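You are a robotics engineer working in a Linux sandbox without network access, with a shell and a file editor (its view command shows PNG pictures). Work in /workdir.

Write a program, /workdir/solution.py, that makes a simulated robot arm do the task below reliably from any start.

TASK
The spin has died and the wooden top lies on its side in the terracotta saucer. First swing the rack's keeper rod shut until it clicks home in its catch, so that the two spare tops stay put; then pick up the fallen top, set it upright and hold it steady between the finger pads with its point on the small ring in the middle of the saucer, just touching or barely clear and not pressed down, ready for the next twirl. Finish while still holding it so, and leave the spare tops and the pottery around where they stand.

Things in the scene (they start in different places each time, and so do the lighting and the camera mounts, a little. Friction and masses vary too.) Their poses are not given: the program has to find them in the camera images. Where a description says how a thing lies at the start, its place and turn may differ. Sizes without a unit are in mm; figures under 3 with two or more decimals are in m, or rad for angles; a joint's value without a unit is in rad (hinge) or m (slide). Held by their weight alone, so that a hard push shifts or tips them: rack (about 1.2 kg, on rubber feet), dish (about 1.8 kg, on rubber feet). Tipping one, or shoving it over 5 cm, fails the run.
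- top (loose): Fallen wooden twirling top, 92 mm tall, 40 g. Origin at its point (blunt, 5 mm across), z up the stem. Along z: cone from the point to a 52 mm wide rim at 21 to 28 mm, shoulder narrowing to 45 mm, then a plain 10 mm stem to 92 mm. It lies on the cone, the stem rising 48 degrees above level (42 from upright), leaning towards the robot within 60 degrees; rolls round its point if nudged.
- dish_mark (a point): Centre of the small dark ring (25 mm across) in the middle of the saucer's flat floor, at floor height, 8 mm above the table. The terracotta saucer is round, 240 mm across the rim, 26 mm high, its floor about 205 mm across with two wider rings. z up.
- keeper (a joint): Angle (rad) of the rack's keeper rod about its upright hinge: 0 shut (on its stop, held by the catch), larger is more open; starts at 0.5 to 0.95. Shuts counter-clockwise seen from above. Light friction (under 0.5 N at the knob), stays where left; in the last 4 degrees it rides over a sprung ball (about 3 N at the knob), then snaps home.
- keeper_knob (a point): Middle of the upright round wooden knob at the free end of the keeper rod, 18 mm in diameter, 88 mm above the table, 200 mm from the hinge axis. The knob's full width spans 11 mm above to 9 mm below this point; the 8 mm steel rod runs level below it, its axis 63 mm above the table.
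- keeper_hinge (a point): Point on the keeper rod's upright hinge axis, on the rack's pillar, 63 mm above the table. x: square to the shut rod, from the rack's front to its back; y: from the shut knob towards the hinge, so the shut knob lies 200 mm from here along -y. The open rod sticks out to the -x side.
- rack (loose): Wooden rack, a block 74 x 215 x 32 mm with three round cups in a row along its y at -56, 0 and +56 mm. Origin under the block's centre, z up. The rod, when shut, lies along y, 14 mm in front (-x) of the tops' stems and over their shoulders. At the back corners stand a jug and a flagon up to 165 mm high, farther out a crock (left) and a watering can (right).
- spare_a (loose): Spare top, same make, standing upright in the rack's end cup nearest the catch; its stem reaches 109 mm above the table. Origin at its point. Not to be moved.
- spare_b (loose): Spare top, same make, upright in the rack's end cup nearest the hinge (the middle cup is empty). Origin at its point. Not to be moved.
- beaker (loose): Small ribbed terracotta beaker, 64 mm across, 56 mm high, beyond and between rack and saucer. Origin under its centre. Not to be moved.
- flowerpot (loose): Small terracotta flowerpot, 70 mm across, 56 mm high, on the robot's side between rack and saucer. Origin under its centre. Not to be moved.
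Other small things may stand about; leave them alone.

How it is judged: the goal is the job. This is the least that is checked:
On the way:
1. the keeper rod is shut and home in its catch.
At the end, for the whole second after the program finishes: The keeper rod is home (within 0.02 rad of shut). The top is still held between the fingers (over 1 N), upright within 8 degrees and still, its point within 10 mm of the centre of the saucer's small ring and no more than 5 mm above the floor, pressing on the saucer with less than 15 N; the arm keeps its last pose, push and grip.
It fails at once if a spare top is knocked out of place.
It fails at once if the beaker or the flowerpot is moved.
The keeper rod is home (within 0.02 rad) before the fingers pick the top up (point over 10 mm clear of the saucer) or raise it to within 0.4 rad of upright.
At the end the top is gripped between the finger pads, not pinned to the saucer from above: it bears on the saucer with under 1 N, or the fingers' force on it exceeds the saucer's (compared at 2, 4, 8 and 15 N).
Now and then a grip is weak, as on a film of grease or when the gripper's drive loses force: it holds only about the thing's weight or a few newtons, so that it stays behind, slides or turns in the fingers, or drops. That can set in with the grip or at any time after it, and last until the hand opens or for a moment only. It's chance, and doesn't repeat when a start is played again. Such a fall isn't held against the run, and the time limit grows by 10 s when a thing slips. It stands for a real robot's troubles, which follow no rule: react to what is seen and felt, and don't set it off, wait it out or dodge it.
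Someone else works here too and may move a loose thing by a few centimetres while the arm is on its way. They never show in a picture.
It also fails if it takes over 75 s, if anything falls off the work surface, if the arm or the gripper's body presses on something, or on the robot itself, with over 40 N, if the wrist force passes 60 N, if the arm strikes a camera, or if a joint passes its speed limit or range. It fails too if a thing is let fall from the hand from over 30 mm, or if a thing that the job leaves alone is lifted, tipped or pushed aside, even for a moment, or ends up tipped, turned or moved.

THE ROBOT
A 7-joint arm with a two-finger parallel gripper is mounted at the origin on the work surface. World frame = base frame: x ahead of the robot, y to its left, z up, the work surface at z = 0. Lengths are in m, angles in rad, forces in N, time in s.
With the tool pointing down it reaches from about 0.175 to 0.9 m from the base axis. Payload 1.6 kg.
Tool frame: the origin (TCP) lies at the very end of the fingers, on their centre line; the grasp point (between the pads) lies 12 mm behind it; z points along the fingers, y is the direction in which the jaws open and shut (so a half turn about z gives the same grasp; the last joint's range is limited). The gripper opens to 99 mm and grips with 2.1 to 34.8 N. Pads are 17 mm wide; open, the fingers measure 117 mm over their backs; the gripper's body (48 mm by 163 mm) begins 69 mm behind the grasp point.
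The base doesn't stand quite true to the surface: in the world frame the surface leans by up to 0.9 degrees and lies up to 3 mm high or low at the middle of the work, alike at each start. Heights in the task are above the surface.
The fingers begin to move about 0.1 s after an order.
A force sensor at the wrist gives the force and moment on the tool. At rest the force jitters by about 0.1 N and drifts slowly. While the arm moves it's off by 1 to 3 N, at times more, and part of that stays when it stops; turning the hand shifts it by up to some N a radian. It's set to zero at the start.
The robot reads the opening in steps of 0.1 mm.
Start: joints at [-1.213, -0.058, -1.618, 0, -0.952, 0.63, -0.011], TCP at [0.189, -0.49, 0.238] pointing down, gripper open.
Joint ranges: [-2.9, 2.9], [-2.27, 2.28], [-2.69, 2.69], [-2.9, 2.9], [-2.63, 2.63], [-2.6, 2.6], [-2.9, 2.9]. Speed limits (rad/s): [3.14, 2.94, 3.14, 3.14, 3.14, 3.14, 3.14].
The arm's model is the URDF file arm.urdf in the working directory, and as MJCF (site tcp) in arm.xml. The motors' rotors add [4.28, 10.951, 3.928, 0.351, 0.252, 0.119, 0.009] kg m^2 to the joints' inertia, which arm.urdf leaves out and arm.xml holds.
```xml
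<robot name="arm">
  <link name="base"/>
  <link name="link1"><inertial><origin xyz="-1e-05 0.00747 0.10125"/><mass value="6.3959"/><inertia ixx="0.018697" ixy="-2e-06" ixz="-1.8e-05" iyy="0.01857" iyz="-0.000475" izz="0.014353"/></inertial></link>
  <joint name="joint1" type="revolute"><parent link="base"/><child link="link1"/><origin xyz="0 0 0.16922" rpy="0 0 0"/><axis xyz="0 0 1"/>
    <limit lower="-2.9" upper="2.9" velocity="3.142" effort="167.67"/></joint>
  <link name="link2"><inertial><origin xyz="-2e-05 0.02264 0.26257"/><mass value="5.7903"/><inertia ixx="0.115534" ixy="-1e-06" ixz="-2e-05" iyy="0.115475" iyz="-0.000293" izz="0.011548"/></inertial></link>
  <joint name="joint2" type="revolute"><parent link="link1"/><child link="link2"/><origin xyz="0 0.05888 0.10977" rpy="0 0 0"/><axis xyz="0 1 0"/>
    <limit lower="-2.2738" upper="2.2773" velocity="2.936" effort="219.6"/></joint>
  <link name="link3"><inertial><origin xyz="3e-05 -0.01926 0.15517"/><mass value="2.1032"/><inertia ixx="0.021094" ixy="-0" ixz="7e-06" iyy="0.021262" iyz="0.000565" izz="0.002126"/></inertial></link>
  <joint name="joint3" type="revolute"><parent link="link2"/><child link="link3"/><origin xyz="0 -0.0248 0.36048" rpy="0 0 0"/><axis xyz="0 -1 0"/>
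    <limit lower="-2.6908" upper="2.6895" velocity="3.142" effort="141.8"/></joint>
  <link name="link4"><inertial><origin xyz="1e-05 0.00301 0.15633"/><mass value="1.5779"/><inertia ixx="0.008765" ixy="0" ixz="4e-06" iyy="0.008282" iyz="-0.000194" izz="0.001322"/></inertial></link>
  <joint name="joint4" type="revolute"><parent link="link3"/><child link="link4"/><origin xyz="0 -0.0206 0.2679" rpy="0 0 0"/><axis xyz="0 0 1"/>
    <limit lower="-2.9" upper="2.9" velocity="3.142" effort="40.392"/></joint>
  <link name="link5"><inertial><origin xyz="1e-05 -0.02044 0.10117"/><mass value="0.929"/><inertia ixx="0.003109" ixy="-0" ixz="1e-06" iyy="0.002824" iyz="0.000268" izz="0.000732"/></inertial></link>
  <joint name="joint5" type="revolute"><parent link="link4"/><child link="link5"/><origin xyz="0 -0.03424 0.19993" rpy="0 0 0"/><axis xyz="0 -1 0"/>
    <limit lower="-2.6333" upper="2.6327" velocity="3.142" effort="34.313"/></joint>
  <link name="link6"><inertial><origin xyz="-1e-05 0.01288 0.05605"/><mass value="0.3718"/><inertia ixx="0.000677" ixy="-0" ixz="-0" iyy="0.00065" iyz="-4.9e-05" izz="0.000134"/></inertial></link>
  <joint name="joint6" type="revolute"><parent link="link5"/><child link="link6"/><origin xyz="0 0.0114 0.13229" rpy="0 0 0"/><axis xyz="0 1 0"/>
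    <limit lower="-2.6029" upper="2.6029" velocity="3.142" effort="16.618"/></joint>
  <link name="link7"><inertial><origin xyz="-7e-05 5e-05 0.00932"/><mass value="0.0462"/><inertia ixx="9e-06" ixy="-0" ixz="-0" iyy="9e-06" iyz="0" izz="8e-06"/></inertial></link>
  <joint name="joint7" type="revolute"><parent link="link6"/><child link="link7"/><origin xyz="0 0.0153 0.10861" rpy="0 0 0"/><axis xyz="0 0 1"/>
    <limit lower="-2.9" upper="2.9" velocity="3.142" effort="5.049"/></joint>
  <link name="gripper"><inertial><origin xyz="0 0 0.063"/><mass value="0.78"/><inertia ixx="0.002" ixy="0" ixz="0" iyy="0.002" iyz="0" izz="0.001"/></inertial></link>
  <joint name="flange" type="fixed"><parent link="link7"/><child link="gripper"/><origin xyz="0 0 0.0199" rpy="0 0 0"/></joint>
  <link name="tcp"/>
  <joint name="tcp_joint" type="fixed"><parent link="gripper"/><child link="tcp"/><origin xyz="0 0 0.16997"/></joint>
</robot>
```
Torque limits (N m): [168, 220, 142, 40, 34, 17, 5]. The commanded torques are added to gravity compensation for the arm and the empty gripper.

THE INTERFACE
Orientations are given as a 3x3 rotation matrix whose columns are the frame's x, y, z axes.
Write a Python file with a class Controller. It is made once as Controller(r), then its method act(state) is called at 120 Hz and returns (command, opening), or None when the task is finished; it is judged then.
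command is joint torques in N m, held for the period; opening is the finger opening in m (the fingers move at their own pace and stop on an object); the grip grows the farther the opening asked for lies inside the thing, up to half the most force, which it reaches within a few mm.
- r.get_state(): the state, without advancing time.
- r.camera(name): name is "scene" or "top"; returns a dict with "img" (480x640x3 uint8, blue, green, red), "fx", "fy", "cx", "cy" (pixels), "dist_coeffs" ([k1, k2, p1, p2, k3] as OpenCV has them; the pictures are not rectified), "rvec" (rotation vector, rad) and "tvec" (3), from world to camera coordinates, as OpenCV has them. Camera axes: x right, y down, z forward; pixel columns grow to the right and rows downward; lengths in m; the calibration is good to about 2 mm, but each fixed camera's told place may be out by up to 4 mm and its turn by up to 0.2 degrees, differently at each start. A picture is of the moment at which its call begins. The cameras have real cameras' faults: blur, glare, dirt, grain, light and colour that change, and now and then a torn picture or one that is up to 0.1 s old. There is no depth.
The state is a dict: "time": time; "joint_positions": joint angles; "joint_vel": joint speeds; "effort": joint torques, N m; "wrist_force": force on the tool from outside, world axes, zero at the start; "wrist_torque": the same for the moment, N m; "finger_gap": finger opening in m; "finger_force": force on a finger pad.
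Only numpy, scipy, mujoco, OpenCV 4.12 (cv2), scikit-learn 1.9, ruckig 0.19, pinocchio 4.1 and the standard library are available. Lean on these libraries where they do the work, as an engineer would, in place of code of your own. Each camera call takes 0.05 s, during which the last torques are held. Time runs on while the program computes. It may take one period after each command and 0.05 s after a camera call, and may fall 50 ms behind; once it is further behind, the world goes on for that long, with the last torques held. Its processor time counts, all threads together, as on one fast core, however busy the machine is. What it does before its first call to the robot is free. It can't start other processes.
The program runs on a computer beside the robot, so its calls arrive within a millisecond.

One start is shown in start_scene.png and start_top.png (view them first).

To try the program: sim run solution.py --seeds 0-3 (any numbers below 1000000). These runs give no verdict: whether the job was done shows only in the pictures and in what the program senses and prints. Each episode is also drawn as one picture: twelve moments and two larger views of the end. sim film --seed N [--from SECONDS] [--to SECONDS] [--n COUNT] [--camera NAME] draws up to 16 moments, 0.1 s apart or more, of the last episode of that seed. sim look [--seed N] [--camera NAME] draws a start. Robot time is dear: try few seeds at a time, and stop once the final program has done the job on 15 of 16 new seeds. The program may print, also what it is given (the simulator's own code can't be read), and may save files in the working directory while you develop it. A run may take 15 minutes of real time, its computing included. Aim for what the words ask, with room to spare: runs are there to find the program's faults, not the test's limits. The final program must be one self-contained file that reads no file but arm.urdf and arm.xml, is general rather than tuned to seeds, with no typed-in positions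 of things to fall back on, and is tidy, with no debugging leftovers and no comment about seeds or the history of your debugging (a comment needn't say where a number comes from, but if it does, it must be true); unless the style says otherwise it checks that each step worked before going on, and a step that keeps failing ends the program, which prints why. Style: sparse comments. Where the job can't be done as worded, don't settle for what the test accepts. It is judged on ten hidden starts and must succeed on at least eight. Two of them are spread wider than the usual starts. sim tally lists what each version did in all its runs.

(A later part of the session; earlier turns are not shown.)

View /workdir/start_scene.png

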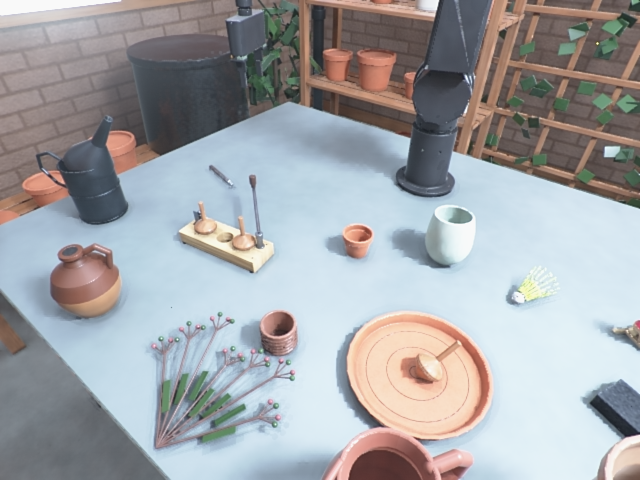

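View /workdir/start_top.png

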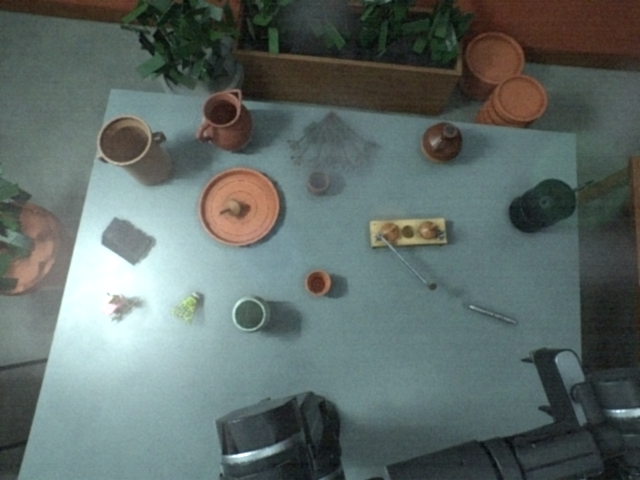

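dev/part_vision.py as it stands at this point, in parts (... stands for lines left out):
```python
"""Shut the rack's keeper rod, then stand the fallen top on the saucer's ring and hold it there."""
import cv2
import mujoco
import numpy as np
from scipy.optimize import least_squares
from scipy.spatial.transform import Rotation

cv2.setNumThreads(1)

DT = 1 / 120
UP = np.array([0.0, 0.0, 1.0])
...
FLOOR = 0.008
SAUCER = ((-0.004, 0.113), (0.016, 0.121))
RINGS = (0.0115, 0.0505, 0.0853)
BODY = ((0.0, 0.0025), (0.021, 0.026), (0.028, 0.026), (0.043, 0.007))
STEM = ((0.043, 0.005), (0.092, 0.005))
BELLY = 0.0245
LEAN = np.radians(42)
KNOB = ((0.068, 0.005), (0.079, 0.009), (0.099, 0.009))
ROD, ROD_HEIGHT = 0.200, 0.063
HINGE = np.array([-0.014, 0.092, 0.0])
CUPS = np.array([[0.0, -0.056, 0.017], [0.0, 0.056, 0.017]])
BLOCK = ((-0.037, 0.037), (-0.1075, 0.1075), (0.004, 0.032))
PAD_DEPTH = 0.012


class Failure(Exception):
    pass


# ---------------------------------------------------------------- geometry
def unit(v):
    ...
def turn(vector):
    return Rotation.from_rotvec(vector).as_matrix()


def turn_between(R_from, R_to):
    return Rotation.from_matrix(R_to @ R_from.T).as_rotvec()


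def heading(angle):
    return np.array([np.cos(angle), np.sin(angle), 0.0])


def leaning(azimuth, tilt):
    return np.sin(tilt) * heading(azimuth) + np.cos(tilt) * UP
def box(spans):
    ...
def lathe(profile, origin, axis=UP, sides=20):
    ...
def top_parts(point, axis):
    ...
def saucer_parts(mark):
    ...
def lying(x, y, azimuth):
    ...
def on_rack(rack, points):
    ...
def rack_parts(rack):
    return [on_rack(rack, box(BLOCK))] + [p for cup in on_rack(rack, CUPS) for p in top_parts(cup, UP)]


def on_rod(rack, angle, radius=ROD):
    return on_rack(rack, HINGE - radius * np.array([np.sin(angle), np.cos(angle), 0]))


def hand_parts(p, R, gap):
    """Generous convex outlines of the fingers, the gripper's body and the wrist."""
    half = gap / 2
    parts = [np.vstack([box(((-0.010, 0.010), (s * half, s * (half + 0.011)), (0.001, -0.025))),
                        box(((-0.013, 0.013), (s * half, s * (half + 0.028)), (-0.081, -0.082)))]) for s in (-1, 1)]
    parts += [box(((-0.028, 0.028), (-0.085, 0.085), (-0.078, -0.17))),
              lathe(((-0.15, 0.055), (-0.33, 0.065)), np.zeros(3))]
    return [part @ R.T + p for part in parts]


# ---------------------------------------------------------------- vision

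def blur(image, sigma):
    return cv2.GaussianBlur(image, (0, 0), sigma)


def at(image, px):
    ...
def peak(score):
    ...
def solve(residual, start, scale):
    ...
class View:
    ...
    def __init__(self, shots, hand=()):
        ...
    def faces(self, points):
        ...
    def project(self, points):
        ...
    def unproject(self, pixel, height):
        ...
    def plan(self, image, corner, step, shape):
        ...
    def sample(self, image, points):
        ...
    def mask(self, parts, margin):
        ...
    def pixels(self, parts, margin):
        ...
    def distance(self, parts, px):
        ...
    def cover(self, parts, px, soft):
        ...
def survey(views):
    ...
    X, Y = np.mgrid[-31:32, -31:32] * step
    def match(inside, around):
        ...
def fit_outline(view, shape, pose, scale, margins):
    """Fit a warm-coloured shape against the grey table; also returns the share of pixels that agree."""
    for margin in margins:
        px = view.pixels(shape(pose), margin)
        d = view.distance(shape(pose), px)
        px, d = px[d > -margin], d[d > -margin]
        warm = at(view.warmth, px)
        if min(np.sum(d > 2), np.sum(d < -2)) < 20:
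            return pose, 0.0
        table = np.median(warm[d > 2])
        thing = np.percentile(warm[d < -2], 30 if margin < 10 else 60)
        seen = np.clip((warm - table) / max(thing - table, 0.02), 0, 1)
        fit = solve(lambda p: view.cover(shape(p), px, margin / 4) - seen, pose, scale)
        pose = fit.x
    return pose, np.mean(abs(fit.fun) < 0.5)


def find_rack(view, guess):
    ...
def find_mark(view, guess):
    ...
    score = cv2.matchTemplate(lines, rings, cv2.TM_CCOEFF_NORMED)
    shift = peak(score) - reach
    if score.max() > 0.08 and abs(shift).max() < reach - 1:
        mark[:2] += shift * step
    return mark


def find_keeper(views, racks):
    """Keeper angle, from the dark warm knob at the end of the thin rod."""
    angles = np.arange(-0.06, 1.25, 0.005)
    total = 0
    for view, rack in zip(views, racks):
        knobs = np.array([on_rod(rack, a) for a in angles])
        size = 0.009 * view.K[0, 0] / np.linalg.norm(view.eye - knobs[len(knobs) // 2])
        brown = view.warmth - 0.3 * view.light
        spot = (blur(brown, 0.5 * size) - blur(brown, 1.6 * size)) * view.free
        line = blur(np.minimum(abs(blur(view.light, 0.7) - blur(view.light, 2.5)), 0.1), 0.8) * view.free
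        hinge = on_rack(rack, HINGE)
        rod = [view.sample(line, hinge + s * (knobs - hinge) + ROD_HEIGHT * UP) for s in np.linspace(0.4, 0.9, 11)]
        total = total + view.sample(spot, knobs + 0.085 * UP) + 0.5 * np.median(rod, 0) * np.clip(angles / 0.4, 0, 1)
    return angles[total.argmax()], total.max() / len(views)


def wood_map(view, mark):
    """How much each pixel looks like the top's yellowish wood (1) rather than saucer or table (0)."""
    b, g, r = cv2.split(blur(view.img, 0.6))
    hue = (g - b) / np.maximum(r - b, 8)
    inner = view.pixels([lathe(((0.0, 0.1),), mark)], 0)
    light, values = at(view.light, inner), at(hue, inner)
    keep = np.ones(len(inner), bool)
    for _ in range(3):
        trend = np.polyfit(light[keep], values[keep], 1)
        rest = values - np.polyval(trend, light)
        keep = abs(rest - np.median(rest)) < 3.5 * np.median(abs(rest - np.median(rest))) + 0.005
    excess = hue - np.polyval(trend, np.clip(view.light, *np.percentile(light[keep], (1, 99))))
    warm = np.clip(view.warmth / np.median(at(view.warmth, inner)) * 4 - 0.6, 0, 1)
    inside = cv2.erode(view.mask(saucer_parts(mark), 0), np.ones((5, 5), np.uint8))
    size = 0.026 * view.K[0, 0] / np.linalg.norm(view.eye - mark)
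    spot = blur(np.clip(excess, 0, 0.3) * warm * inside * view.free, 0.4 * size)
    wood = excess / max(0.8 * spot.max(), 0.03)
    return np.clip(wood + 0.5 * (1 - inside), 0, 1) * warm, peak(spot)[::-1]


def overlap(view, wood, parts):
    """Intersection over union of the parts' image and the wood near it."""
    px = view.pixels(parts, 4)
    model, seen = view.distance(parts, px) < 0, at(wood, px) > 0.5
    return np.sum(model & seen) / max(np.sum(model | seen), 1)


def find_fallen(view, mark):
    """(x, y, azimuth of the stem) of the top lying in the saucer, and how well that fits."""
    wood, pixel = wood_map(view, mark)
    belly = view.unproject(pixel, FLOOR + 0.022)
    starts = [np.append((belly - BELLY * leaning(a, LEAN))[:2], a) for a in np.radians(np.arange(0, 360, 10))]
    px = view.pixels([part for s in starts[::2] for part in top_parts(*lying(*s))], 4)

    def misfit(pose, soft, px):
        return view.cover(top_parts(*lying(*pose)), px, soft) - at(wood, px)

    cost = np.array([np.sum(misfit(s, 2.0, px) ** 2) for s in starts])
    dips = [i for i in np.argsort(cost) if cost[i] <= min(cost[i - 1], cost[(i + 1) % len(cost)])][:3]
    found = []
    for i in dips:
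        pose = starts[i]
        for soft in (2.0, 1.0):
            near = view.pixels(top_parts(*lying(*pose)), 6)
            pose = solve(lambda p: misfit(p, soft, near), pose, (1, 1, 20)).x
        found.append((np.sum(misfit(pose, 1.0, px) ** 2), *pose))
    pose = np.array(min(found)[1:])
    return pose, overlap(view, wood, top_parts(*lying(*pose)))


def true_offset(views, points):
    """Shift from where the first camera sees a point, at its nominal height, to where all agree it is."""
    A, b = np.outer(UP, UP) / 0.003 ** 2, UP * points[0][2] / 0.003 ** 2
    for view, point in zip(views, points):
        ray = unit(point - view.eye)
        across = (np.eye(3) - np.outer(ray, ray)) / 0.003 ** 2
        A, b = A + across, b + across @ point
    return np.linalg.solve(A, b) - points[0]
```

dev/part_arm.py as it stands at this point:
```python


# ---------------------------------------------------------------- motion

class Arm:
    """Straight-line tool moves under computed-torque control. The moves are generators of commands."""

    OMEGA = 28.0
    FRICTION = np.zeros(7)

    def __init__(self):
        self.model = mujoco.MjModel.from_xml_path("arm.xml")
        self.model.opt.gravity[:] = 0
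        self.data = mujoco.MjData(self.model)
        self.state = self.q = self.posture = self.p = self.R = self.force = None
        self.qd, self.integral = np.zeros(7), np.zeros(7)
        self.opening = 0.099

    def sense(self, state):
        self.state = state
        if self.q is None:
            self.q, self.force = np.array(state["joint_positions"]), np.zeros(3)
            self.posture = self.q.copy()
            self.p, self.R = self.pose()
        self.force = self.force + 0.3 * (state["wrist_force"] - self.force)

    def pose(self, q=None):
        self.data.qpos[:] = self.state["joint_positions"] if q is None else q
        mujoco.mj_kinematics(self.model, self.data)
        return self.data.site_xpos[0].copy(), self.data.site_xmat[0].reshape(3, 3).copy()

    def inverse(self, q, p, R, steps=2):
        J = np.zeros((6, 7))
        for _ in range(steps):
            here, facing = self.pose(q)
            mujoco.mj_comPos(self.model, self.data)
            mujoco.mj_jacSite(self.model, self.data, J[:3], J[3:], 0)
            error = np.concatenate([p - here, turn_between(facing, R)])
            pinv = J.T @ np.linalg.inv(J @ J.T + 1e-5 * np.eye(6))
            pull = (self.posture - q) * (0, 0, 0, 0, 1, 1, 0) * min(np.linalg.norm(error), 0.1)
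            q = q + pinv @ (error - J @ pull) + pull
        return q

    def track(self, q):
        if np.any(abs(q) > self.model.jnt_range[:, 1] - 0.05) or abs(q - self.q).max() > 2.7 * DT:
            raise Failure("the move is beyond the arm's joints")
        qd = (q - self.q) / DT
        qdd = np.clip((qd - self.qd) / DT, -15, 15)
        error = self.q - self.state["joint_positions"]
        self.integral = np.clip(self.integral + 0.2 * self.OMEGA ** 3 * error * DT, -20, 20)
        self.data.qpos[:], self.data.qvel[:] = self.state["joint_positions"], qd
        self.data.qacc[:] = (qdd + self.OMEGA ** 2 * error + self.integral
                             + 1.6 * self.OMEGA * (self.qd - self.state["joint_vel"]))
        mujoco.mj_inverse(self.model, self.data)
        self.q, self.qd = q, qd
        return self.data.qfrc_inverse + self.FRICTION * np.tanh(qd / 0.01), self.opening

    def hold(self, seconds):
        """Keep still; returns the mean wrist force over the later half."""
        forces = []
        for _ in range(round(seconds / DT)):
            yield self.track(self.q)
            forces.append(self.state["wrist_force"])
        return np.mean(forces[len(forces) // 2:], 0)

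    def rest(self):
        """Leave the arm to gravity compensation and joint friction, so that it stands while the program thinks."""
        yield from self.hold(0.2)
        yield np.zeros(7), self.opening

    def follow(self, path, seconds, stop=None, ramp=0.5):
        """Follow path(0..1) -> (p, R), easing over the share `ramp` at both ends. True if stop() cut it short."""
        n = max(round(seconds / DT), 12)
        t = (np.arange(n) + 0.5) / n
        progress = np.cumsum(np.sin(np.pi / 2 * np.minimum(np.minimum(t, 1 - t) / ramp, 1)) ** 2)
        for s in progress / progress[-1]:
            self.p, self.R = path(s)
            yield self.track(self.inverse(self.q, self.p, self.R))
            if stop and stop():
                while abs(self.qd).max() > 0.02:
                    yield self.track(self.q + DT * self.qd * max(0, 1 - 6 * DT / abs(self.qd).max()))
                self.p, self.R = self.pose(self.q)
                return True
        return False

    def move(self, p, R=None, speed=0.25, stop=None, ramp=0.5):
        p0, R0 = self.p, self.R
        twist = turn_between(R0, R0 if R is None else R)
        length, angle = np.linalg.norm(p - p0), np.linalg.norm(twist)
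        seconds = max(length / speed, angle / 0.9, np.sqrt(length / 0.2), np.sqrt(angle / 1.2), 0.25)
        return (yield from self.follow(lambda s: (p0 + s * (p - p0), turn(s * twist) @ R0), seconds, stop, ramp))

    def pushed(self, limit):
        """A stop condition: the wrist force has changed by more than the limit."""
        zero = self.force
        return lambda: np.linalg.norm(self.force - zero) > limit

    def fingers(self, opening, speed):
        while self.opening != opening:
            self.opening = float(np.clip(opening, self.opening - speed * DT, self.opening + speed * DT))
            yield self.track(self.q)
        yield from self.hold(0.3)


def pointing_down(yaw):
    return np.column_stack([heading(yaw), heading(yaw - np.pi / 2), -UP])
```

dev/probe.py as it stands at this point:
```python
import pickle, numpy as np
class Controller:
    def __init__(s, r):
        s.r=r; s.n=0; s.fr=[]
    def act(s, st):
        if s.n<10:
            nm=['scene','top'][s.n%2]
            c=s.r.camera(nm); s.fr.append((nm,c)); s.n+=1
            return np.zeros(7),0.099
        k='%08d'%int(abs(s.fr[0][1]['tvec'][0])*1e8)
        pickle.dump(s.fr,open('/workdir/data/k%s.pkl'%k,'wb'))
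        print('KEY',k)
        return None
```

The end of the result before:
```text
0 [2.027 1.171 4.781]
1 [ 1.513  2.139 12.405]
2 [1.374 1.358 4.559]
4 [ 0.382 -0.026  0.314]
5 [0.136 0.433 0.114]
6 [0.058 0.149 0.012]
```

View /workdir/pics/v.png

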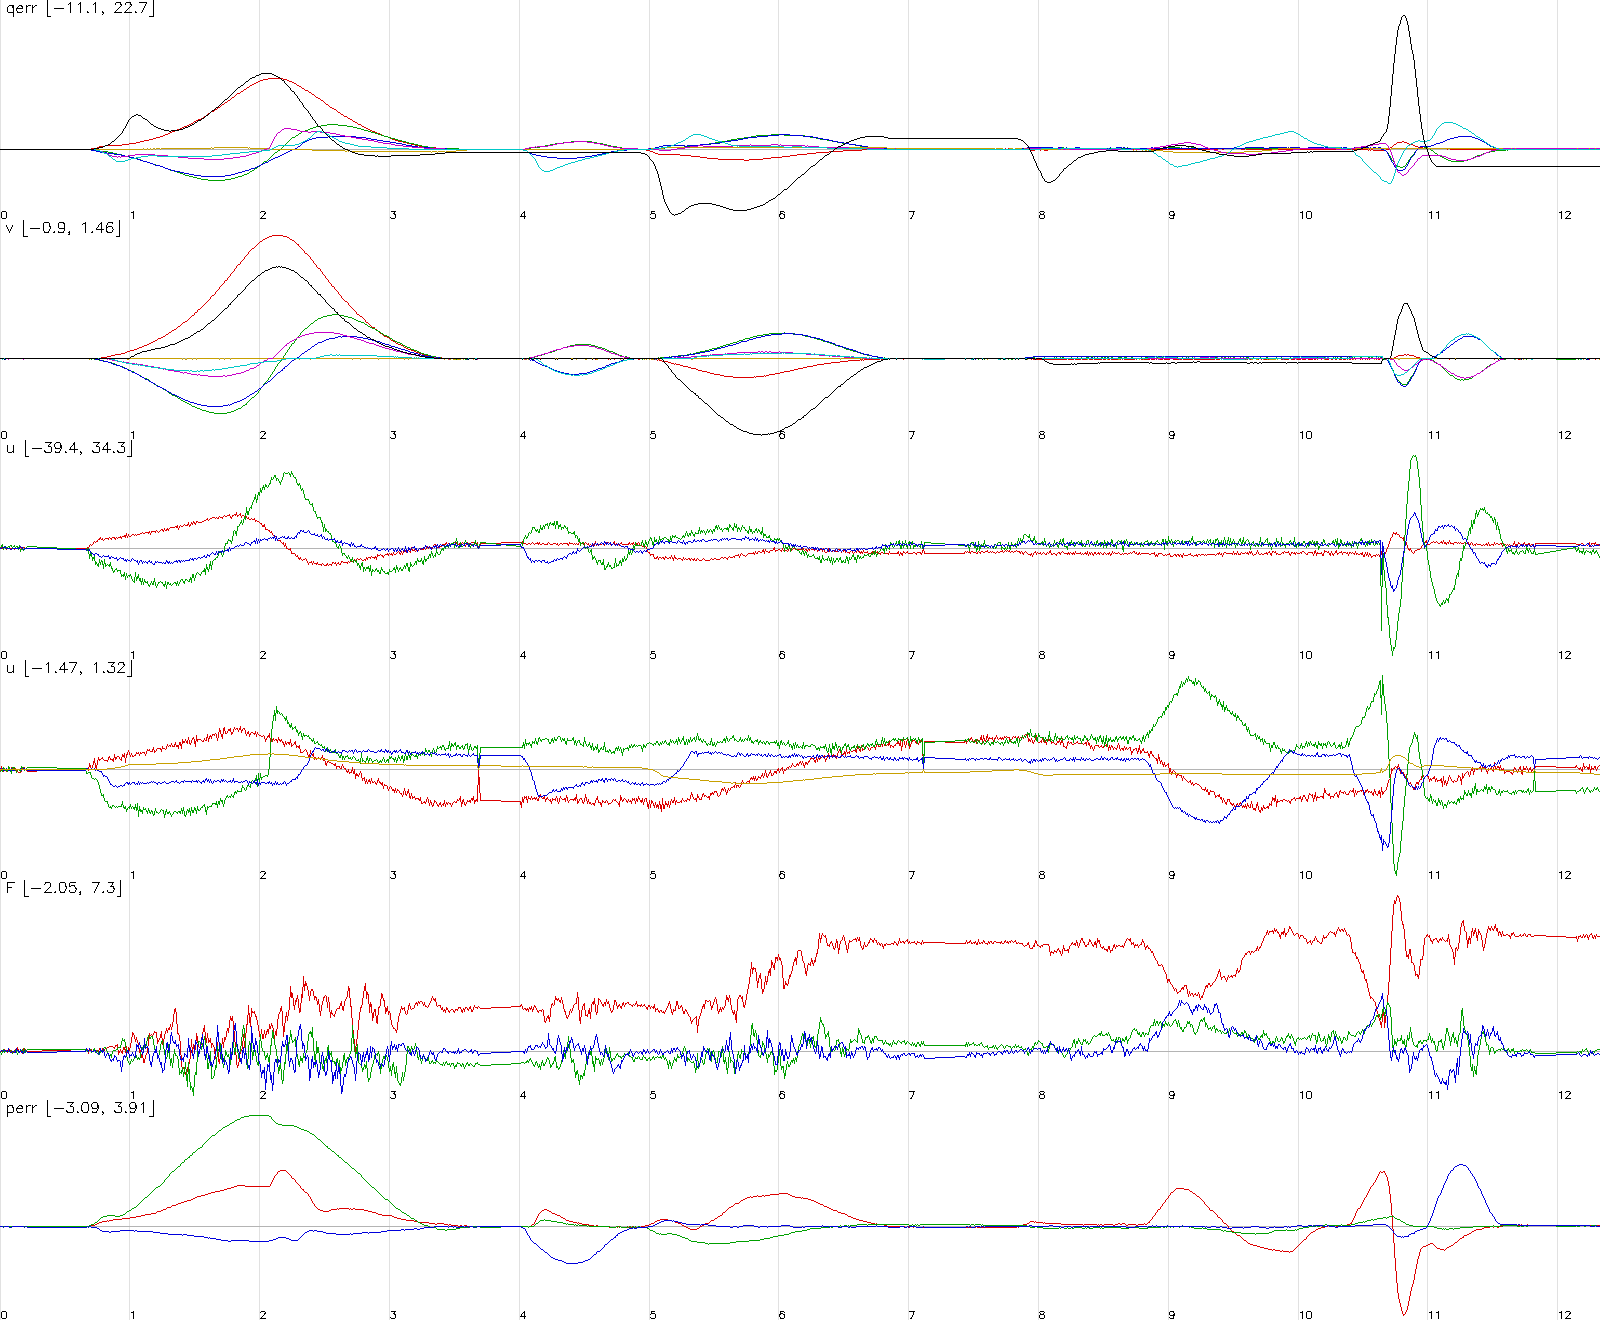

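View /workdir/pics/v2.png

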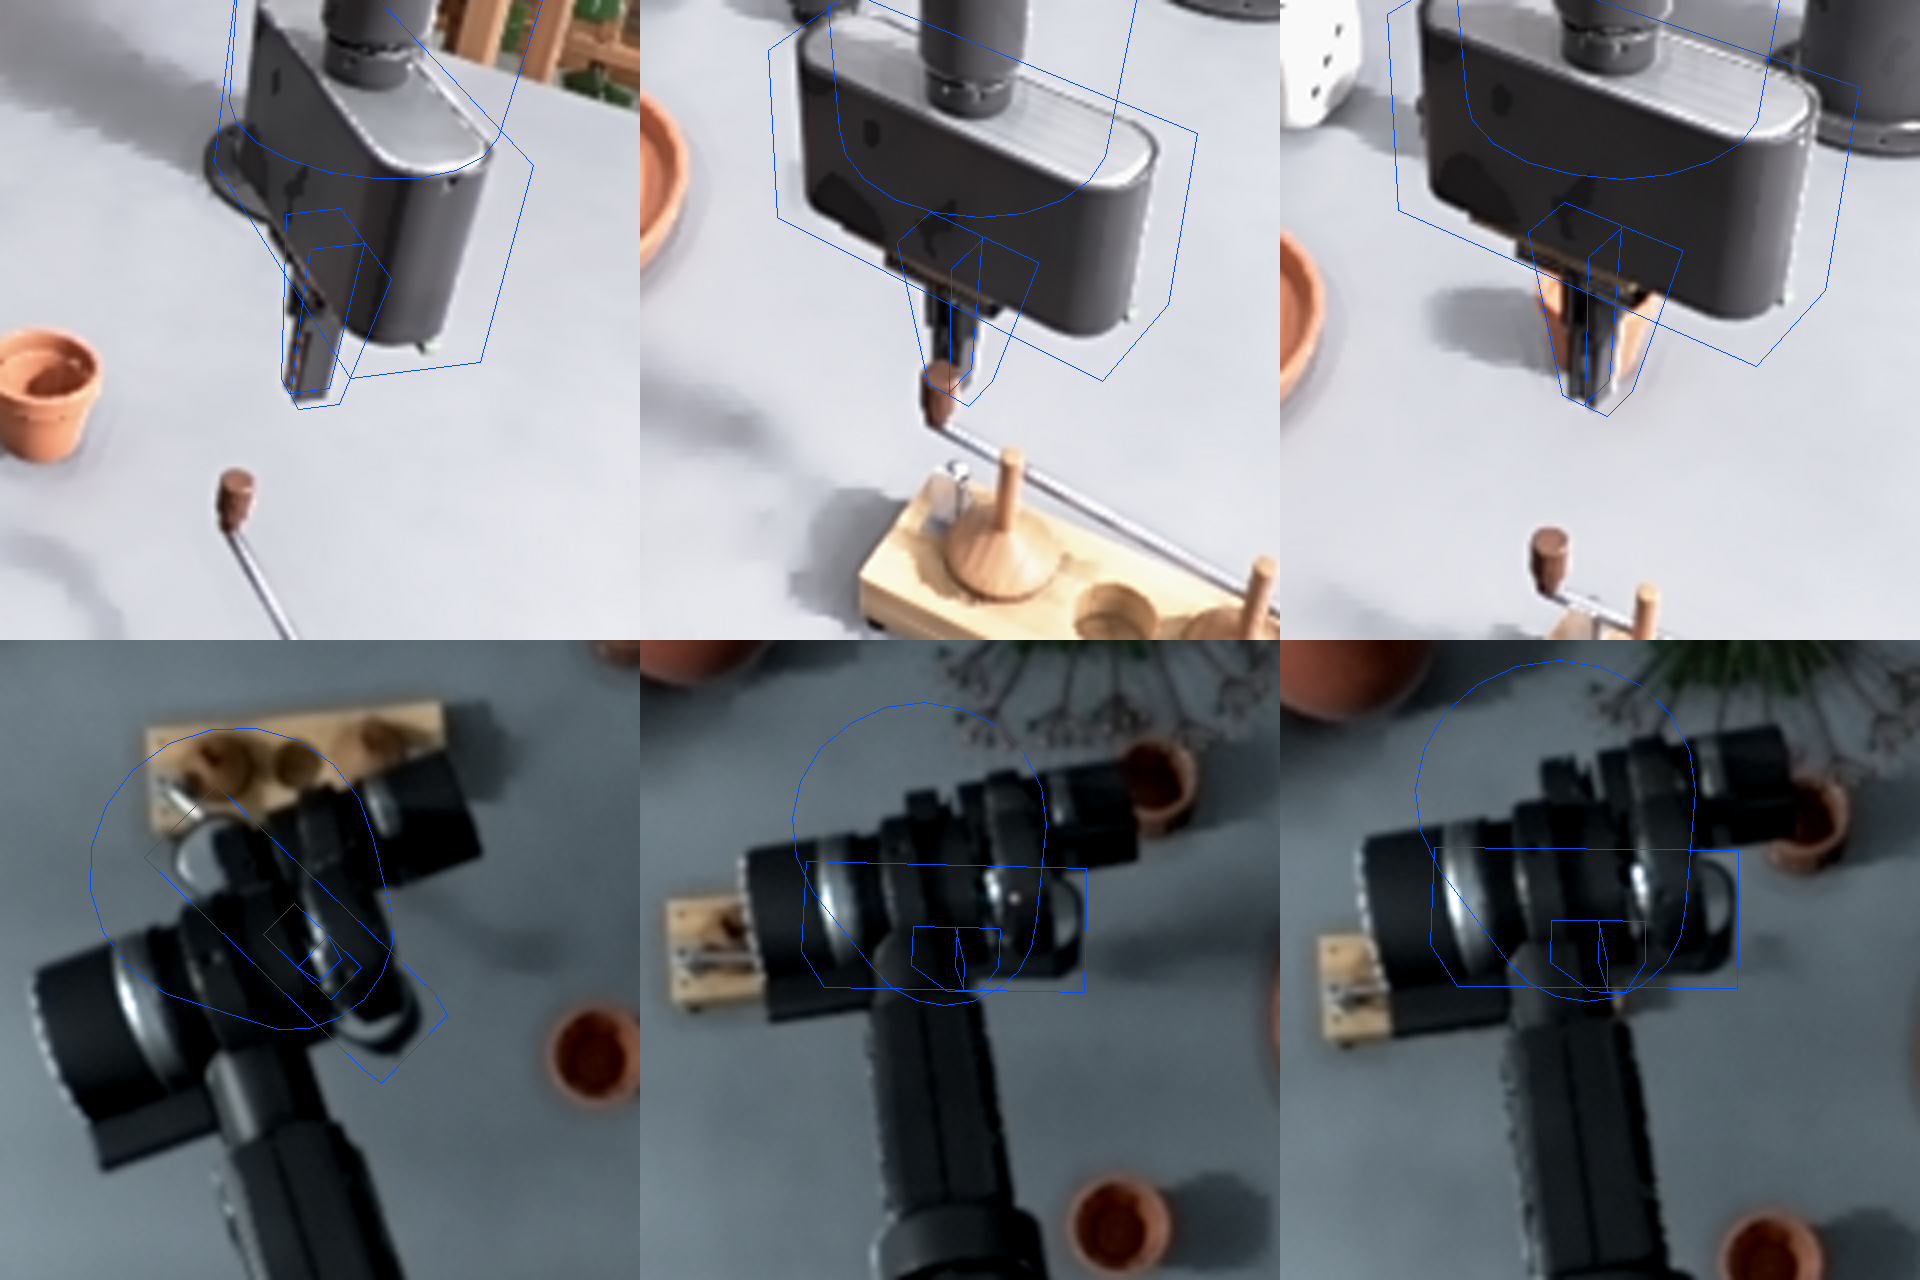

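```bash
cd /workdir; python3 - <<'E'
import re
v=open('dev/part_vision.py').read()
a=v.index('def hand_parts'); b=v.index('# ---------------------------------------------------------------- vision')
v=v[:a]+'''def hand_parts(p, R, gap):
    """Convex outlines, a little oversize, of the fingers, the gripper's body and the wrist."""
    near = gap / 2 - 0.002
    parts = [np.vstack([box(((-0.011, 0.011), (s * near, s * (near + 0.011)), (0.002, 0.0))),
                        box(((-0.013, 0.013), (s * near, s * (near + 0.020)), (-0.08, -0.082)))]) for s in (-1, 1)]
    ends = [lathe(((-0.076, 0.027), (-0.15, 0.027)), np.array([0, y, 0])) for y in (-0.059, 0.059)]
    parts += [np.vstack(ends), lathe(((-0.15, 0.03), (-0.26, 0.045)), np.zeros(3))]
    return [part @ R.T + p for part in parts]


'''+v[b:]
v=v.replace('''    return angles[total.argmax()], total.max() / len(views)
''','''    if total.max() < 0.06 * len(views):
        return None
    rough = angles[total.argmax()]
    (fine,), quality = fit_outline(views[0], lambda a: [lathe(KNOB, on_rod(racks[0], a[0]))], [rough], [1], [4])
    return fine if quality > 0.85 and abs(fine - rough) < 0.025 else rough
''').replace("if min(np.sum(d > 2), np.sum(d < -2)) < 20:","if min(np.sum(d > 2), np.sum(d < -2)) < 8:")
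v=v.replace('''def true_offset(''','''def find_held(view, mark, point, axis, jaws):
    """Point and axis of the held top, which can slide and turn only in the plane of the pads, and how well they fit."""
    wood, pixel = wood_map(view, mark)
    belly = point + BELLY * axis
    slides = np.array([axis, np.cross(jaws, axis)])

    def placed(p):
        turned = turn(p[2] * jaws) @ axis
        return belly + p[:2] @ slides - BELLY * turned, turned

    uv = view.project([belly, *(belly + 0.001 * slides)])
    shift = 0.001 * np.linalg.solve((uv[1:] - uv[0]).T, pixel - uv[0])
    starts = [np.append(shift, a) for a in np.radians(np.arange(-50, 51, 10))]
    px = view.pixels([part for s in starts for part in top_parts(*placed(s))], 4)
    pose = min(starts, key=lambda s: np.sum((view.cover(top_parts(*placed(s)), px, 2.0) - at(wood, px)) ** 2))
    for soft in (2.0, 1.0):
        px = view.pixels(top_parts(*placed(pose)), 6)
        pose = solve(lambda p: view.cover(top_parts(*placed(p)), px, soft) - at(wood, px), pose, (1, 1, 20)).x
    return *placed(pose), overlap(view, wood, top_parts(*placed(pose)))


def true_offset(''')
v=v.replace("PAD_DEPTH = 0.012\n","""
PAD_DEPTH, PAD_HALF_WIDTH = 0.012, 0.0085
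PUSH_HEIGHT, PUSH_GAP = 0.077, 0.007
GRIP_ALONG, GRIP_GAP = 0.070, 0.045
TRAVEL_HEIGHT = 0.16
CARRY, CLEAR = 0.012, 0.0008
""")
open('dev/part_vision.py','w').write(v)
a=open('dev/part_arm.py').read()
a=a.replace("FRICTION = np.zeros(7)","FRICTION = np.array([1.5, 1.2, 1.0, 0.3, 0.28, 0.11, 0.05])")
a=a.replace('''    def move(self, p, R=None, speed=0.25, stop=None, ramp=0.5):
        p0, R0 = self.p, self.R
        twist = turn_between(R0, R0 if R is None else R)
        length, angle = np.linalg.norm(p - p0), np.linalg.norm(twist)
        seconds = max(length / speed, angle / 0.9, np.sqrt(length / 0.2), np.sqrt(angle / 1.2), 0.25)
        return (yield from self.follow(lambda s: (p0 + s * (p - p0), turn(s * twist) @ R0), seconds, stop, ramp))
''','''    def line(self, p, R):
        p0, R0, twist = self.p, self.R, turn_between(self.R, R)
        return lambda s: (p0 + s * (p - p0), turn(s * twist) @ R0)

    def rehearse(self, *paths):
        """Joint angles along the paths, without moving."""
        qs = [self.q]
        for path in paths:
            for s in np.linspace(0, 1, REHEARSAL + 1)[1:]:
                qs.append(self.inverse(qs[-1], *path(s)))
        return np.array(qs)

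    def room(self, *paths):
        """The least distance to a joint limit along the paths."""
        return np.min(self.model.jnt_range[:, 1] - abs(self.rehearse(*paths)))

    def pace(self, path):
        """The time in which the path keeps every joint under about 1.8 rad/s."""
        return 2 * REHEARSAL * abs(np.diff(self.rehearse(path), axis=0)).max() / 1.8

    def move(self, p, R=None, speed=0.25, stop=None, ramp=0.5):
        path, length = self.line(p, self.R if R is None else R), np.linalg.norm(p - self.p)
        seconds = max(length / speed, np.sqrt(length / 0.15), 0.3)
        if R is not None:
            seconds = max(seconds, self.pace(path), np.sqrt(np.linalg.norm(turn_between(self.R, R))))
        return (yield from self.follow(path, seconds, stop, ramp))

    def rise(self, height, speed=0.15):
        if self.p[2] < height - 0.002:
            yield from self.move(np.append(self.p[:2], height), speed=speed)
''').replace("REHEARSAL","self.STEPS").replace("    OMEGA = 28.0\n","    OMEGA, STEPS = 28.0, 16\n")
a=a.replace('''    def pushed(self, limit):
        """A stop condition: the wrist force has changed by more than the limit."""
        zero = self.force
        return lambda: np.linalg.norm(self.force - zero) > limit
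''','''    def bumped(self, limit):
        """A stop condition: the wrist force has changed by more than the limit within 0.4 s."""
        history = deque(maxlen=round(0.4 / DT))

        def check():
            history.append(self.force)
            return np.linalg.norm(self.force - history[0]) > limit
        return check
''')
open('dev/part_arm.py','w').write(a)
v=open('dev/part_vision.py').read().replace("import cv2\n","from collections import deque\n\nimport cv2\n",1); open('dev/part_vision.py','w').write(v)
E
cat > dev/part_task.py <<'E'


# ---------------------------------------------------------------- the job

class Catch:
    """A stop condition for the last push: the force rises on the ball, falls as the rod snaps, and rises on the stop."""

    def __init__(self, arm, zero, direction):
        self.arm, self.zero, self.direction = arm, zero, direction
        self.most, self.clicked = 0.0, False

    def __call__(self):
        push = (self.zero - self.arm.force) @ self.direction
        self.most = max(self.most, push)
        self.clicked |= self.most > 1.5 and push < 0.35 * self.most
        return push > (1.8 if self.clicked else 5.0)


class Controller:
    """Poses are kept as the scene camera sees them; an offset found with both cameras takes them to the world."""

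    def __init__(self, r):
        self.robot, self.arm = r, Arm()
        self.rack = self.rack_offset = self.mark = self.mark_offset = None
        self.held = None
        self.job = self.run()

    def act(self, state):
        self.arm.sense(state)
        try:
            return next(self.job, None)
        except Failure as failure:
            print(f"Giving up: {failure}.")
            return None

    def run(self):
        yield from self.attempt(self.locate, 4)
        yield from self.attempt(self.shut_keeper, 5)
        yield from self.attempt(self.stand_top, 7)

    def attempt(self, step, tries):
        for left in range(tries - 1, -1, -1):
            try:
                return (yield from step())
            except Failure as failure:
                if not left:
                    raise
                print(f"{self.arm.state['time']:.1f} s: {failure}; trying again.")

    def look(self, camera="scene", count=4):
        yield from self.arm.rest()
        shots = [self.robot.camera(camera) for _ in range(count)]
        return View(shots, hand_parts(*self.arm.pose(), self.arm.state["finger_gap"]))

    def locate(self):
        views = (yield from self.look("scene")), (yield from self.look("top"))
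        mark, rack = survey(views)
        marks, racks = [find_mark(v, mark) for v in views], [find_rack(v, rack) for v in views]
        self.mark, self.rack = marks[0], racks[0]
        if self.mark is None or self.rack is None:
            raise Failure("the saucer or the rack can't be made out")
        self.mark_offset = true_offset(views, marks)
        self.rack_offset = true_offset(views, [None if r is None else np.append(r[:2], 0.035) for r in racks])
        self.angle = find_keeper(views[0], self.rack)

    # The keeper

    def see_keeper(self):
        """Update the rack's pose and the rod's angle; returns how far the rack has moved."""
        view = yield from self.look()
        rack = find_rack(view, self.rack)
        if rack is None:
            rack = find_rack(view, survey([view])[1])
        if rack is None:
            raise Failure("the rack can't be made out")
        moved = max(np.linalg.norm(on_rod(rack, a) - on_rod(self.rack, a)) for a in (0, 1))
        self.rack = rack
        self.angle = find_keeper(view, rack)
        return moved

    def behind_knob(self, angle, flip, height=PUSH_HEIGHT):
        """Tool pose at which the fingers' sides touch the knob when the rod stands at the angle."""
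        yaw = self.rack[2] - angle
        p = on_rod(self.rack, angle) + self.rack_offset - (KNOB[-1][1] + PAD_HALF_WIDTH) * heading(yaw)
        return p + height * UP, pointing_down(yaw + flip)

    def shut_keeper(self):
        arm, near = self.arm, 0.13
        yield from arm.rise(0.13)
        arm.opening = PUSH_GAP
        flip = 0 if arm.R[:, 0] @ heading(self.rack[2] - 0.4) > 0 else np.pi
        for _ in range(4):
            start = max(self.angle + 0.08, near)
            aim = self.behind_knob(start, flip, 0.13)
            yield from arm.move(*aim)
            yield from self.see_keeper()
            if np.linalg.norm(self.behind_knob(max(self.angle + 0.08, near), flip, 0.13)[0] - aim[0]) < 0.007:
                break
        else:
            raise Failure("the knob won't stay put")
        if (yield from arm.move(*self.behind_knob(start, flip), speed=0.06, stop=arm.bumped(4.0))):
            raise Failure("the fingers met something behind the knob")
        if start > near:
            if (yield from self.see_keeper()) > 0.005:
                raise Failure("the rack has been moved")
            swing = start - near
            if (yield from arm.follow(lambda s: self.behind_knob(start - s * swing, flip), 0.6 + 2.4 * swing,
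                                      arm.bumped(5.0), ramp=0.3)):
                yield from arm.move(arm.p - 0.008 * heading(self.rack[2] - near))
                raise Failure("the rod met something on its way")
            if (yield from self.see_keeper()) > 0.005 or self.angle > near + 0.08:
                raise Failure("the rod hasn't followed the fingers")
        yield from arm.move(*self.behind_knob(near, flip))
        catch = Catch(arm, (yield from arm.hold(0.25)), heading(self.rack[2]))
        yield from arm.follow(lambda s: self.behind_knob(near - s * (near + 0.04), flip), 3.4, catch, ramp=0.05)
        yield from arm.move(*self.behind_knob(0.08, flip))
        yield from arm.move(*self.behind_knob(0.15, flip, TRAVEL_HEIGHT))
        yield from self.see_keeper()
        if self.angle > (0.03 if catch.clicked else 0.015):
            raise Failure("the rod is not home")

    # The top

    def see_saucer(self):
        view = yield from self.look()
        mark = find_mark(view, self.mark)
        if mark is None or np.linalg.norm(mark - self.mark) > 0.01:
            mark = find_mark(view, survey([view])[0])
        if mark is None:
            raise Failure("the saucer can't be made out")
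        self.mark = mark
        return view

    def see_fallen(self):
        """World point and axis of the fallen top, or None if it doesn't show clearly."""
        view = yield from self.see_saucer()
        self.eye = view.eye
        pose, quality = find_fallen(view, self.mark)
        point, axis = lying(*pose)
        return (point + self.mark_offset, axis) if quality > 0.55 else None

    def await_rest(self):
        before = None
        for _ in range(12):
            now = yield from self.see_fallen()
            if now and before and apart(now, before) < 0.003:
                return now
            before = now
        raise Failure("the top is not seen at rest in the saucer")

    def plan_grasp(self, point, axis):
        """Grasp pose and the turn after it, which leaves the hand leaning aside so that the camera sees the whole top."""
        arm, target = self.arm, self.mark + self.mark_offset
        azimuth = np.arctan2(axis[1], axis[0])
        to_camera = np.arctan2(*(self.eye - target)[1::-1])
        p = point + GRIP_ALONG * axis - PAD_DEPTH * UP
        inward_first = sorted(to_camera + np.radians([-100, 100]), key=lambda a: abs(target[1] + 0.2 * np.sin(a)))
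        for side in inward_first:
            spin = (side - azimuth) % (2 * np.pi) - np.pi
            options = []
            for R in (pointing_down(azimuth), pointing_down(azimuth + np.pi)):
                path = righting(p + CARRY * UP, R, point + CARRY * UP, axis, spin, target + CARRY * UP)
                options.append((arm.room(arm.line(p, R), path), R))
            room, R = max(options, key=lambda option: option[0])
            if room > 0.25:
                return p, R, spin
        raise Failure("the top is out of the arm's reach")

    def pick_top(self):
        arm = self.arm
        top = yield from self.await_rest()
        arm.opening = GRIP_GAP
        for _ in range(3):
            p, R, spin = self.plan_grasp(*top)
            yield from arm.move(np.append(p[:2], 0.125), R)
            again = yield from self.see_fallen()
            if again is None or apart(again, top) < 0.005:
                break
            top = yield from self.await_rest()
        else:
            raise Failure("the top won't stay put")
        if (yield from arm.move(p, speed=0.07, stop=arm.bumped(4.0))):
            raise Failure("the fingers met something on the way down")
        again = yield from self.see_fallen()
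        if again and apart(again, top) > 0.008:
            raise Failure("the top has moved")
        yield from arm.fingers(0.02, 0.08)
        yield from arm.fingers(0.0, 0.03)
        if self.lost() or arm.state["finger_gap"] > 0.014:
            raise Failure("the stem is not firmly between the pads")
        self.held = R.T @ (top[0] - p), R.T @ top[1]
        return spin

    def lost(self):
        return self.arm.state["finger_gap"] < 0.006 or self.arm.state["finger_force"] < 3.0

    def top_in_hand(self, p, R):
        return p + R @ self.held[0], R @ self.held[1]

    def carry(self, spin, target, least):
        """Turn the held top upright, and by `spin` about the vertical, while its point goes to the target."""
        arm = self.arm
        path = righting(arm.p, arm.R, *self.top_in_hand(arm.p, arm.R), spin, target)
        if (yield from arm.follow(path, max(least, arm.pace(path)), self.lost)):
            raise Failure("the grip has failed")

    def see_held(self):
        """Update the top's pose in the hand; returns its tilt and where the ring is seen from its point."""
        view = yield from self.see_saucer()
        p, R = self.arm.pose()
        expected = self.top_in_hand(p - self.mark_offset, R)
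        point, axis, quality = find_held(view, self.mark, *expected, R[:, 1])
        if quality < 0.55 or self.lost():
            raise Failure("the top is not seen between the fingers")
        self.held = R.T @ (point + self.mark_offset - p), R.T @ axis
        if axis @ expected[1] < np.cos(np.radians(10)) or np.linalg.norm(point - expected[0]) > 0.018:
            raise Failure("the top has slipped in the fingers")
        return np.arccos(min(axis[2], 1)), self.mark - view.unproject(view.project(point)[0], FLOOR + CLEAR)

    def touch_down(self):
        """Lower the top until it is felt on the floor, then ease it just clear."""
        arm = self.arm
        zero = yield from arm.hold(0.25)
        drop = self.top_in_hand(arm.p, arm.R)[0][2] - FLOOR - self.mark_offset[2] + 0.01
        if not (yield from arm.move(arm.p - drop * UP, speed=0.006, ramp=0.05,
                                    stop=lambda: arm.force[2] - zero[2] > 1.2 or self.lost())):
            raise Failure("the floor was not felt through the top")
        yield from arm.move(np.append(arm.p[:2], arm.pose()[0][2] + CLEAR))
        if abs((yield from arm.hold(0.3))[2] - zero[2]) > 0.9:
            yield from arm.move(arm.p + CLEAR * UP)

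    def let_go(self):
        """Lay a held top down on its cone, open the fingers and withdraw."""
        arm = self.arm
        if self.held and arm.state["finger_gap"] > 0.006:
            yield from arm.move(arm.p + 0.004 * UP)
            point, axis = self.top_in_hand(arm.p, arm.R)
            if axis[2] > np.cos(np.radians(15)):
                back = turn(np.cross(arm.R[:, 2], -UP) / max(np.hypot(*arm.R[:2, 2]), 0.3) * LEAN)
                yield from arm.move(point + back @ (arm.p - point), back @ arm.R, stop=arm.bumped(5.0))
            yield from arm.hold(0.15)
            drop = max(point[2] - FLOOR - self.mark_offset[2], 0)
            yield from arm.move(arm.p - drop * UP, speed=0.02, stop=arm.bumped(2.0))
        self.held = None
        if arm.p[2] < 0.11:
            yield from arm.fingers(GRIP_GAP, 0.1)
            yield from arm.move(arm.p - 0.04 * arm.R[:, 2] + 0.04 * UP)

    def stand_top(self):
        arm = self.arm
        yield from self.let_go()
        yield from self.stand_aside()
        spin = yield from self.pick_top()
        yield from arm.move(arm.p + CARRY * UP, stop=self.lost)
        yield from self.carry(spin, self.mark + self.mark_offset + CARRY * UP, 2.0)
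        yield from self.see_held()
        target = self.mark + self.mark_offset + 0.009 * UP
        for slack in (1, 1, 1.7):
            yield from self.carry(0, target, 0.7)
            yield from self.touch_down()
            tilt, miss = yield from self.see_held()
            yield from arm.hold(0.1)
            if tilt < slack * np.radians(3) and np.linalg.norm(miss[:2]) < slack * 0.0035 and not self.lost():
                print(f"Done: the top leans {np.degrees(tilt):.1f} degrees, "
                      f"its point {1000 * np.linalg.norm(miss[:2]):.1f} mm from the ring's centre.")
                return
            yield from arm.move(arm.p + 0.004 * UP)
            target = self.top_in_hand(arm.p, arm.R)[0] + np.append(miss[:2], 0)
        raise Failure("the top won't stand true on the ring")

    def stand_aside(self):
        """Bring the hand, pointing down, to the robot's side of the saucer, out of the camera's way."""
        arm = self.arm
        yield from arm.rise(0.125)
        R = turn(turn_onto(arm.R[:, 2], -UP)) @ arm.R
        yield from arm.move(np.append(self.mark[:2] - 0.08 * unit(self.mark[:2]), TRAVEL_HEIGHT), R)


def apart(a, b):
    """How far two poses (point, axis) of the top differ, at the point or where it is gripped."""
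    return max(np.linalg.norm(a[0] - b[0] + along * (a[1] - b[1])) for along in (0, GRIP_ALONG))


def righting(p, R, point, axis, spin, target):
    """Tool path that spins a held top about the vertical, tips it upright and takes its point to the target."""
    tip = turn_onto(axis, UP)

    def path(s):
        change = turn(spin * s * UP) @ turn(tip * s)
        return point + s * (target - point) + change @ (p - point), change @ R
    return path
E
python3 - <<'E'
v=open('/workdir/dev/part_vision.py').read()
v=v.replace('''def heading(angle):''','''def turn_onto(a, b):
    """The shortest rotation vector that takes direction a onto b."""
    return Rotation.align_vectors([b], [a])[0].as_rotvec()


def heading(angle):''')
a=v.index('def find_keeper'); b=v.index('def wood_map')
v=v[:a]+'''def find_keeper(view, rack):
    """Keeper angle, from the dark warm knob at the end of the thin rod."""
    angles = np.arange(-0.06, 1.25, 0.005)
    knobs, hinge = np.array([on_rod(rack, a) for a in angles]), on_rack(rack, HINGE)
    size = KNOB[-1][1] * view.K[0, 0] / np.linalg.norm(view.eye - knobs[len(knobs) // 2])
    brown = view.warmth - 0.3 * view.light
    spot = blur(brown, 0.5 * size) - blur(brown, 1.6 * size)
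    line = blur(np.minimum(abs(blur(view.light, 0.7) - blur(view.light, 2.5)), 0.1), 0.8)
    rod = [view.sample(line, hinge + s * (knobs - hinge) + ROD_HEIGHT * UP) for s in np.linspace(0.4, 0.9, 11)]
    score = view.sample(spot, knobs + 0.085 * UP) + np.median(rod, 0)
    if score.max() < 0.08:
        raise Failure("the knob can't be made out")
    rough = angles[score.argmax()]
    (fine,), quality = fit_outline(view, lambda a: [lathe(KNOB, on_rod(rack, a[0]))], [rough], [1], [4])
    return fine if quality > 0.85 and abs(fine - rough) < 0.025 else rough


'''+v[b:]
v=v.replace('''    for view, point in zip(views, points):
        ray =''','''    for view, point in zip(views, points):
        if point is None or np.linalg.norm(point - points[0]) > 0.025:
            continue
        ray =''')
open('/workdir/dev/part_vision.py','w').write(v)
E
cat > dev/hooks.py <<'E'

import pickle as _pk, time as _tm
np.set_printoptions(precision=4,suppress=True,linewidth=200)
_EV=[]; _T=[0]; _SH=[]
def _wrap(name,say=True):
    f=globals()[name]
    def g(*a,**k):
        r=f(*a,**k); _EV.append((name,_T[0],len(_SH)-1,a[1:],r))
        if say: print('   %.1f'%_T[0],name,r)
        return r
    globals()[name]=g
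for _n in ('find_keeper','find_fallen','find_held'): _wrap(_n,VERB)
for _n in ('find_rack','find_mark'): _wrap(_n,False)
_Base=Controller
class Controller(_Base):
    def __init__(s,r):
        super().__init__(r); s.log=[]; s.key=None
    def look(s,camera='scene',count=4):
        v=yield from super().look(camera,count)
        if s.key is None: s.key='%08d'%int(abs(v.tvec[0])*1e8)
        _SH.append((camera,_T[0],v.img.astype('u1'),v.K,v.dist,v.rvec,v.tvec,s.arm.pose(),s.arm.state['finger_gap']))
        return v
    def run(s):
        yield from super().run()
        s.tend=_T[0]
        if ENDTOP: yield from s.look('top')
    def act(s,st):
        _T[0]=st['time']
        try: c=super().act(st)
        except Exception:
            import traceback; print(traceback.format_exc()); c=None
        if c is None or (st['time']>73 and not hasattr(s,'saved')):
            s.saved=1
            _pk.dump((s.log,_SH,_EV,s.mark_offset,s.rack_offset),open('/workdir/data/k%s.pkl'%s.key,'wb')); print('KEY',s.key)
        if c is None: return None
        s.log.append(np.r_[st['time'],st['joint_positions'],st['joint_vel'],s.arm.q,c[0],st['wrist_force'],s.arm.pose()[0],s.arm.p,st['finger_gap'],st['finger_force']])
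        return c
E
cat > dev/go.sh <<'E'
cd /workdir
cat dev/part_vision.py dev/part_arm.py dev/part_task.py > solution.py
(cat solution.py; echo "VERB=${V:-1}; ENDTOP=1"; cat dev/hooks.py $EXTRA) > dev/run.py
sim run dev/run.py --seeds $1 > dev/out.txt; grep -v -e KEY -e drawn -e printed: dev/out.txt; grep drawn dev/out.txt | awk '{printf $NF" "}'; echo
awk '/^seed [0-9]+:/{s=$2; sub(":","",s)} /KEY/{print "mv data/k"$2".pkl data/r"s".pkl 2>/dev/null"}' dev/out.txt | sh
sim tally | grep version | tail -1
E
sh dev/go.sh 1,2
```

```text
seed 1: ran (73.21 s, 1.35 s of it while the program computed)
  peaks (forces smoothed over 0.04 s; joint_speed as a share of its limit): {'wrist_N': 3.28, 'joint_speed': 0.59}
       0.6 find_keeper 0.6029564356595367
       2.7 find_keeper 0.6019665611624853
       4.0 find_keeper 0.6029343158936816
       6.3 find_keeper 0.1449999999999999
       10.9 find_keeper -0.010379327073144078
       13.6 find_fallen (array([0.5733, 0.2808, 2.3958]), np.float64(0.9563994374120957))
       14.1 find_fallen (array([0.5733, 0.2809, 2.3975]), np.float64(0.9549929676511955))
       15.6 find_fallen (array([0.5732, 0.281 , 2.399 ]), np.float64(0.9511854951185496))
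       17.1 find_fallen (array([0.5731, 0.281 , 2.3972]), np.float64(0.9675425038639877))
       21.5 find_held (array([0.5992, 0.2919, 0.0193]), array([ 0.0054, -0.1328,  0.9911]), np.float64(0.961082910321489))
       24.9 find_held (array([0.6001, 0.2811, 0.0112]), array([-0.0139,  0.3128,  0.9497]), np.float64(0.9804270462633452))
    24.9 s: the top has slipped in the fingers; trying again.
       28.2 find_fallen (array([0.5997, 0.2934, 1.6013]), np.float64(0.9513381995133819))
       28.7 find_fallen (array([0.5998, 0.2934, 1.5846]), np.float64(0.9499389499389499))
       32.6 find_fallen (array([0.6   , 0.2935, 1.5922]), np.float64(0.9484662576687116))
       34.2 find_fallen (array([0.6001, 0.293 , 1.5678]), np.float64(0.9329073482428115))
       38.5 find_held (array([0.5994, 0.291 , 0.0181]), array([ 0.0032, -0.114 ,  0.9935]), np.float64(0.9599332220367279))
       42.0 find_held (array([0.6   , 0.2823, 0.0101]), array([-0.0122,  0.2755,  0.9612]), np.float64(0.962457337883959))
    42.0 s: the top has slipped in the fingers; trying again.
       45.4 find_fallen (array([0.6003, 0.2936, 1.5775]), np.float64(0.9481927710843373))
       45.8 find_fallen (array([0.6003, 0.2936, 1.5805]), np.float64(0.9387019230769231))
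       47.2 find_fallen (array([0.6005, 0.2936, 1.5836]), np.float64(0.9443099273607748))
       48.8 find_fallen (array([0.601, 0.293, 1.583]), np.float64(0.9576547231270358))
       53.1 find_held (array([0.5995, 0.2915, 0.0183]), array([ 0.004 , -0.1338,  0.991 ]), np.float64(0.9549248747913188))
       56.6 find_held (array([0.6001, 0.2811, 0.0105]), array([-0.0139,  0.3157,  0.9488]), np.float64(0.9786476868327402))
    56.6 s: the top has slipped in the fingers; trying again.
       60.0 find_fallen (array([0.6001, 0.2932, 1.5915]), np.float64(0.9485924112607099))
       60.4 find_fallen (array([0.6   , 0.2932, 1.5871]), np.float64(0.9484662576687116))
       61.8 find_fallen (array([0.6002, 0.2933, 1.5914]), np.float64(0.9496932515337423))
       63.4 find_fallen (array([0.5998, 0.2928, 1.5515]), np.float64(0.926984126984127))
       67.7 find_held (array([0.5996, 0.2898, 0.0181]), array([ 0.0012, -0.0698,  0.9976]), np.float64(0.9638157894736842))
       71.2 find_held (array([0.5998, 0.2893, 0.0095]), array([-0.0012, -0.0023,  1.    ]), np.float64(0.9510961214165261))
    Done: the top leans 0.2 degrees, its point 0.4 mm from the ring's centre.
seed 2: ran (41.33 s, 0.3 s of it while the program computed)
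  peaks (forces smoothed over 0.04 s; joint_speed as a share of its limit): {'wrist_N': 3.46, 'joint_speed': 0.57}
       0.6 find_keeper 0.575908285765771
       4.0 find_keeper 0.5764612685048435
       5.3 find_keeper 0.5767124654454372
       7.6 find_keeper 0.1443823763636164
       12.5 find_keeper 0.003890274498483977
       14.5 find_fallen (array([ 0.5416, -0.2553,  3.3669]), np.float64(0.9299191374663073))
       15.0 find_fallen (array([ 0.5416, -0.2554,  3.3643]), np.float64(0.9297297297297298))
       18.4 find_fallen (array([ 0.5416, -0.2553,  3.367 ]), np.float64(0.9274193548387096))
       19.8 find_fallen (array([ 0.5417, -0.2556,  3.3583]), np.float64(0.9135446685878963))
       36.0 find_held (array([ 0.4964, -0.2927,  0.0189]), array([ 0.0006, -0.0013,  1.    ]), np.float64(0.9624060150375939))
       39.3 find_held (array([ 0.5006, -0.2948,  0.0108]), array([ 0.0106, -0.0045,  0.9999]), np.float64(0.9589552238805971))
    Done: the top leans 0.7 degrees, its point 2.7 mm from the ring's centre.
2 run
/workdir/pics/film_24_1.png /workdir/pics/film_24_2.png 
version 5, dev/run.py: 2 runs, on seeds 1-2; peak wrist force 4 N, highest fall 1 mm, largest shift of a thing to be left alone 0 mm
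```

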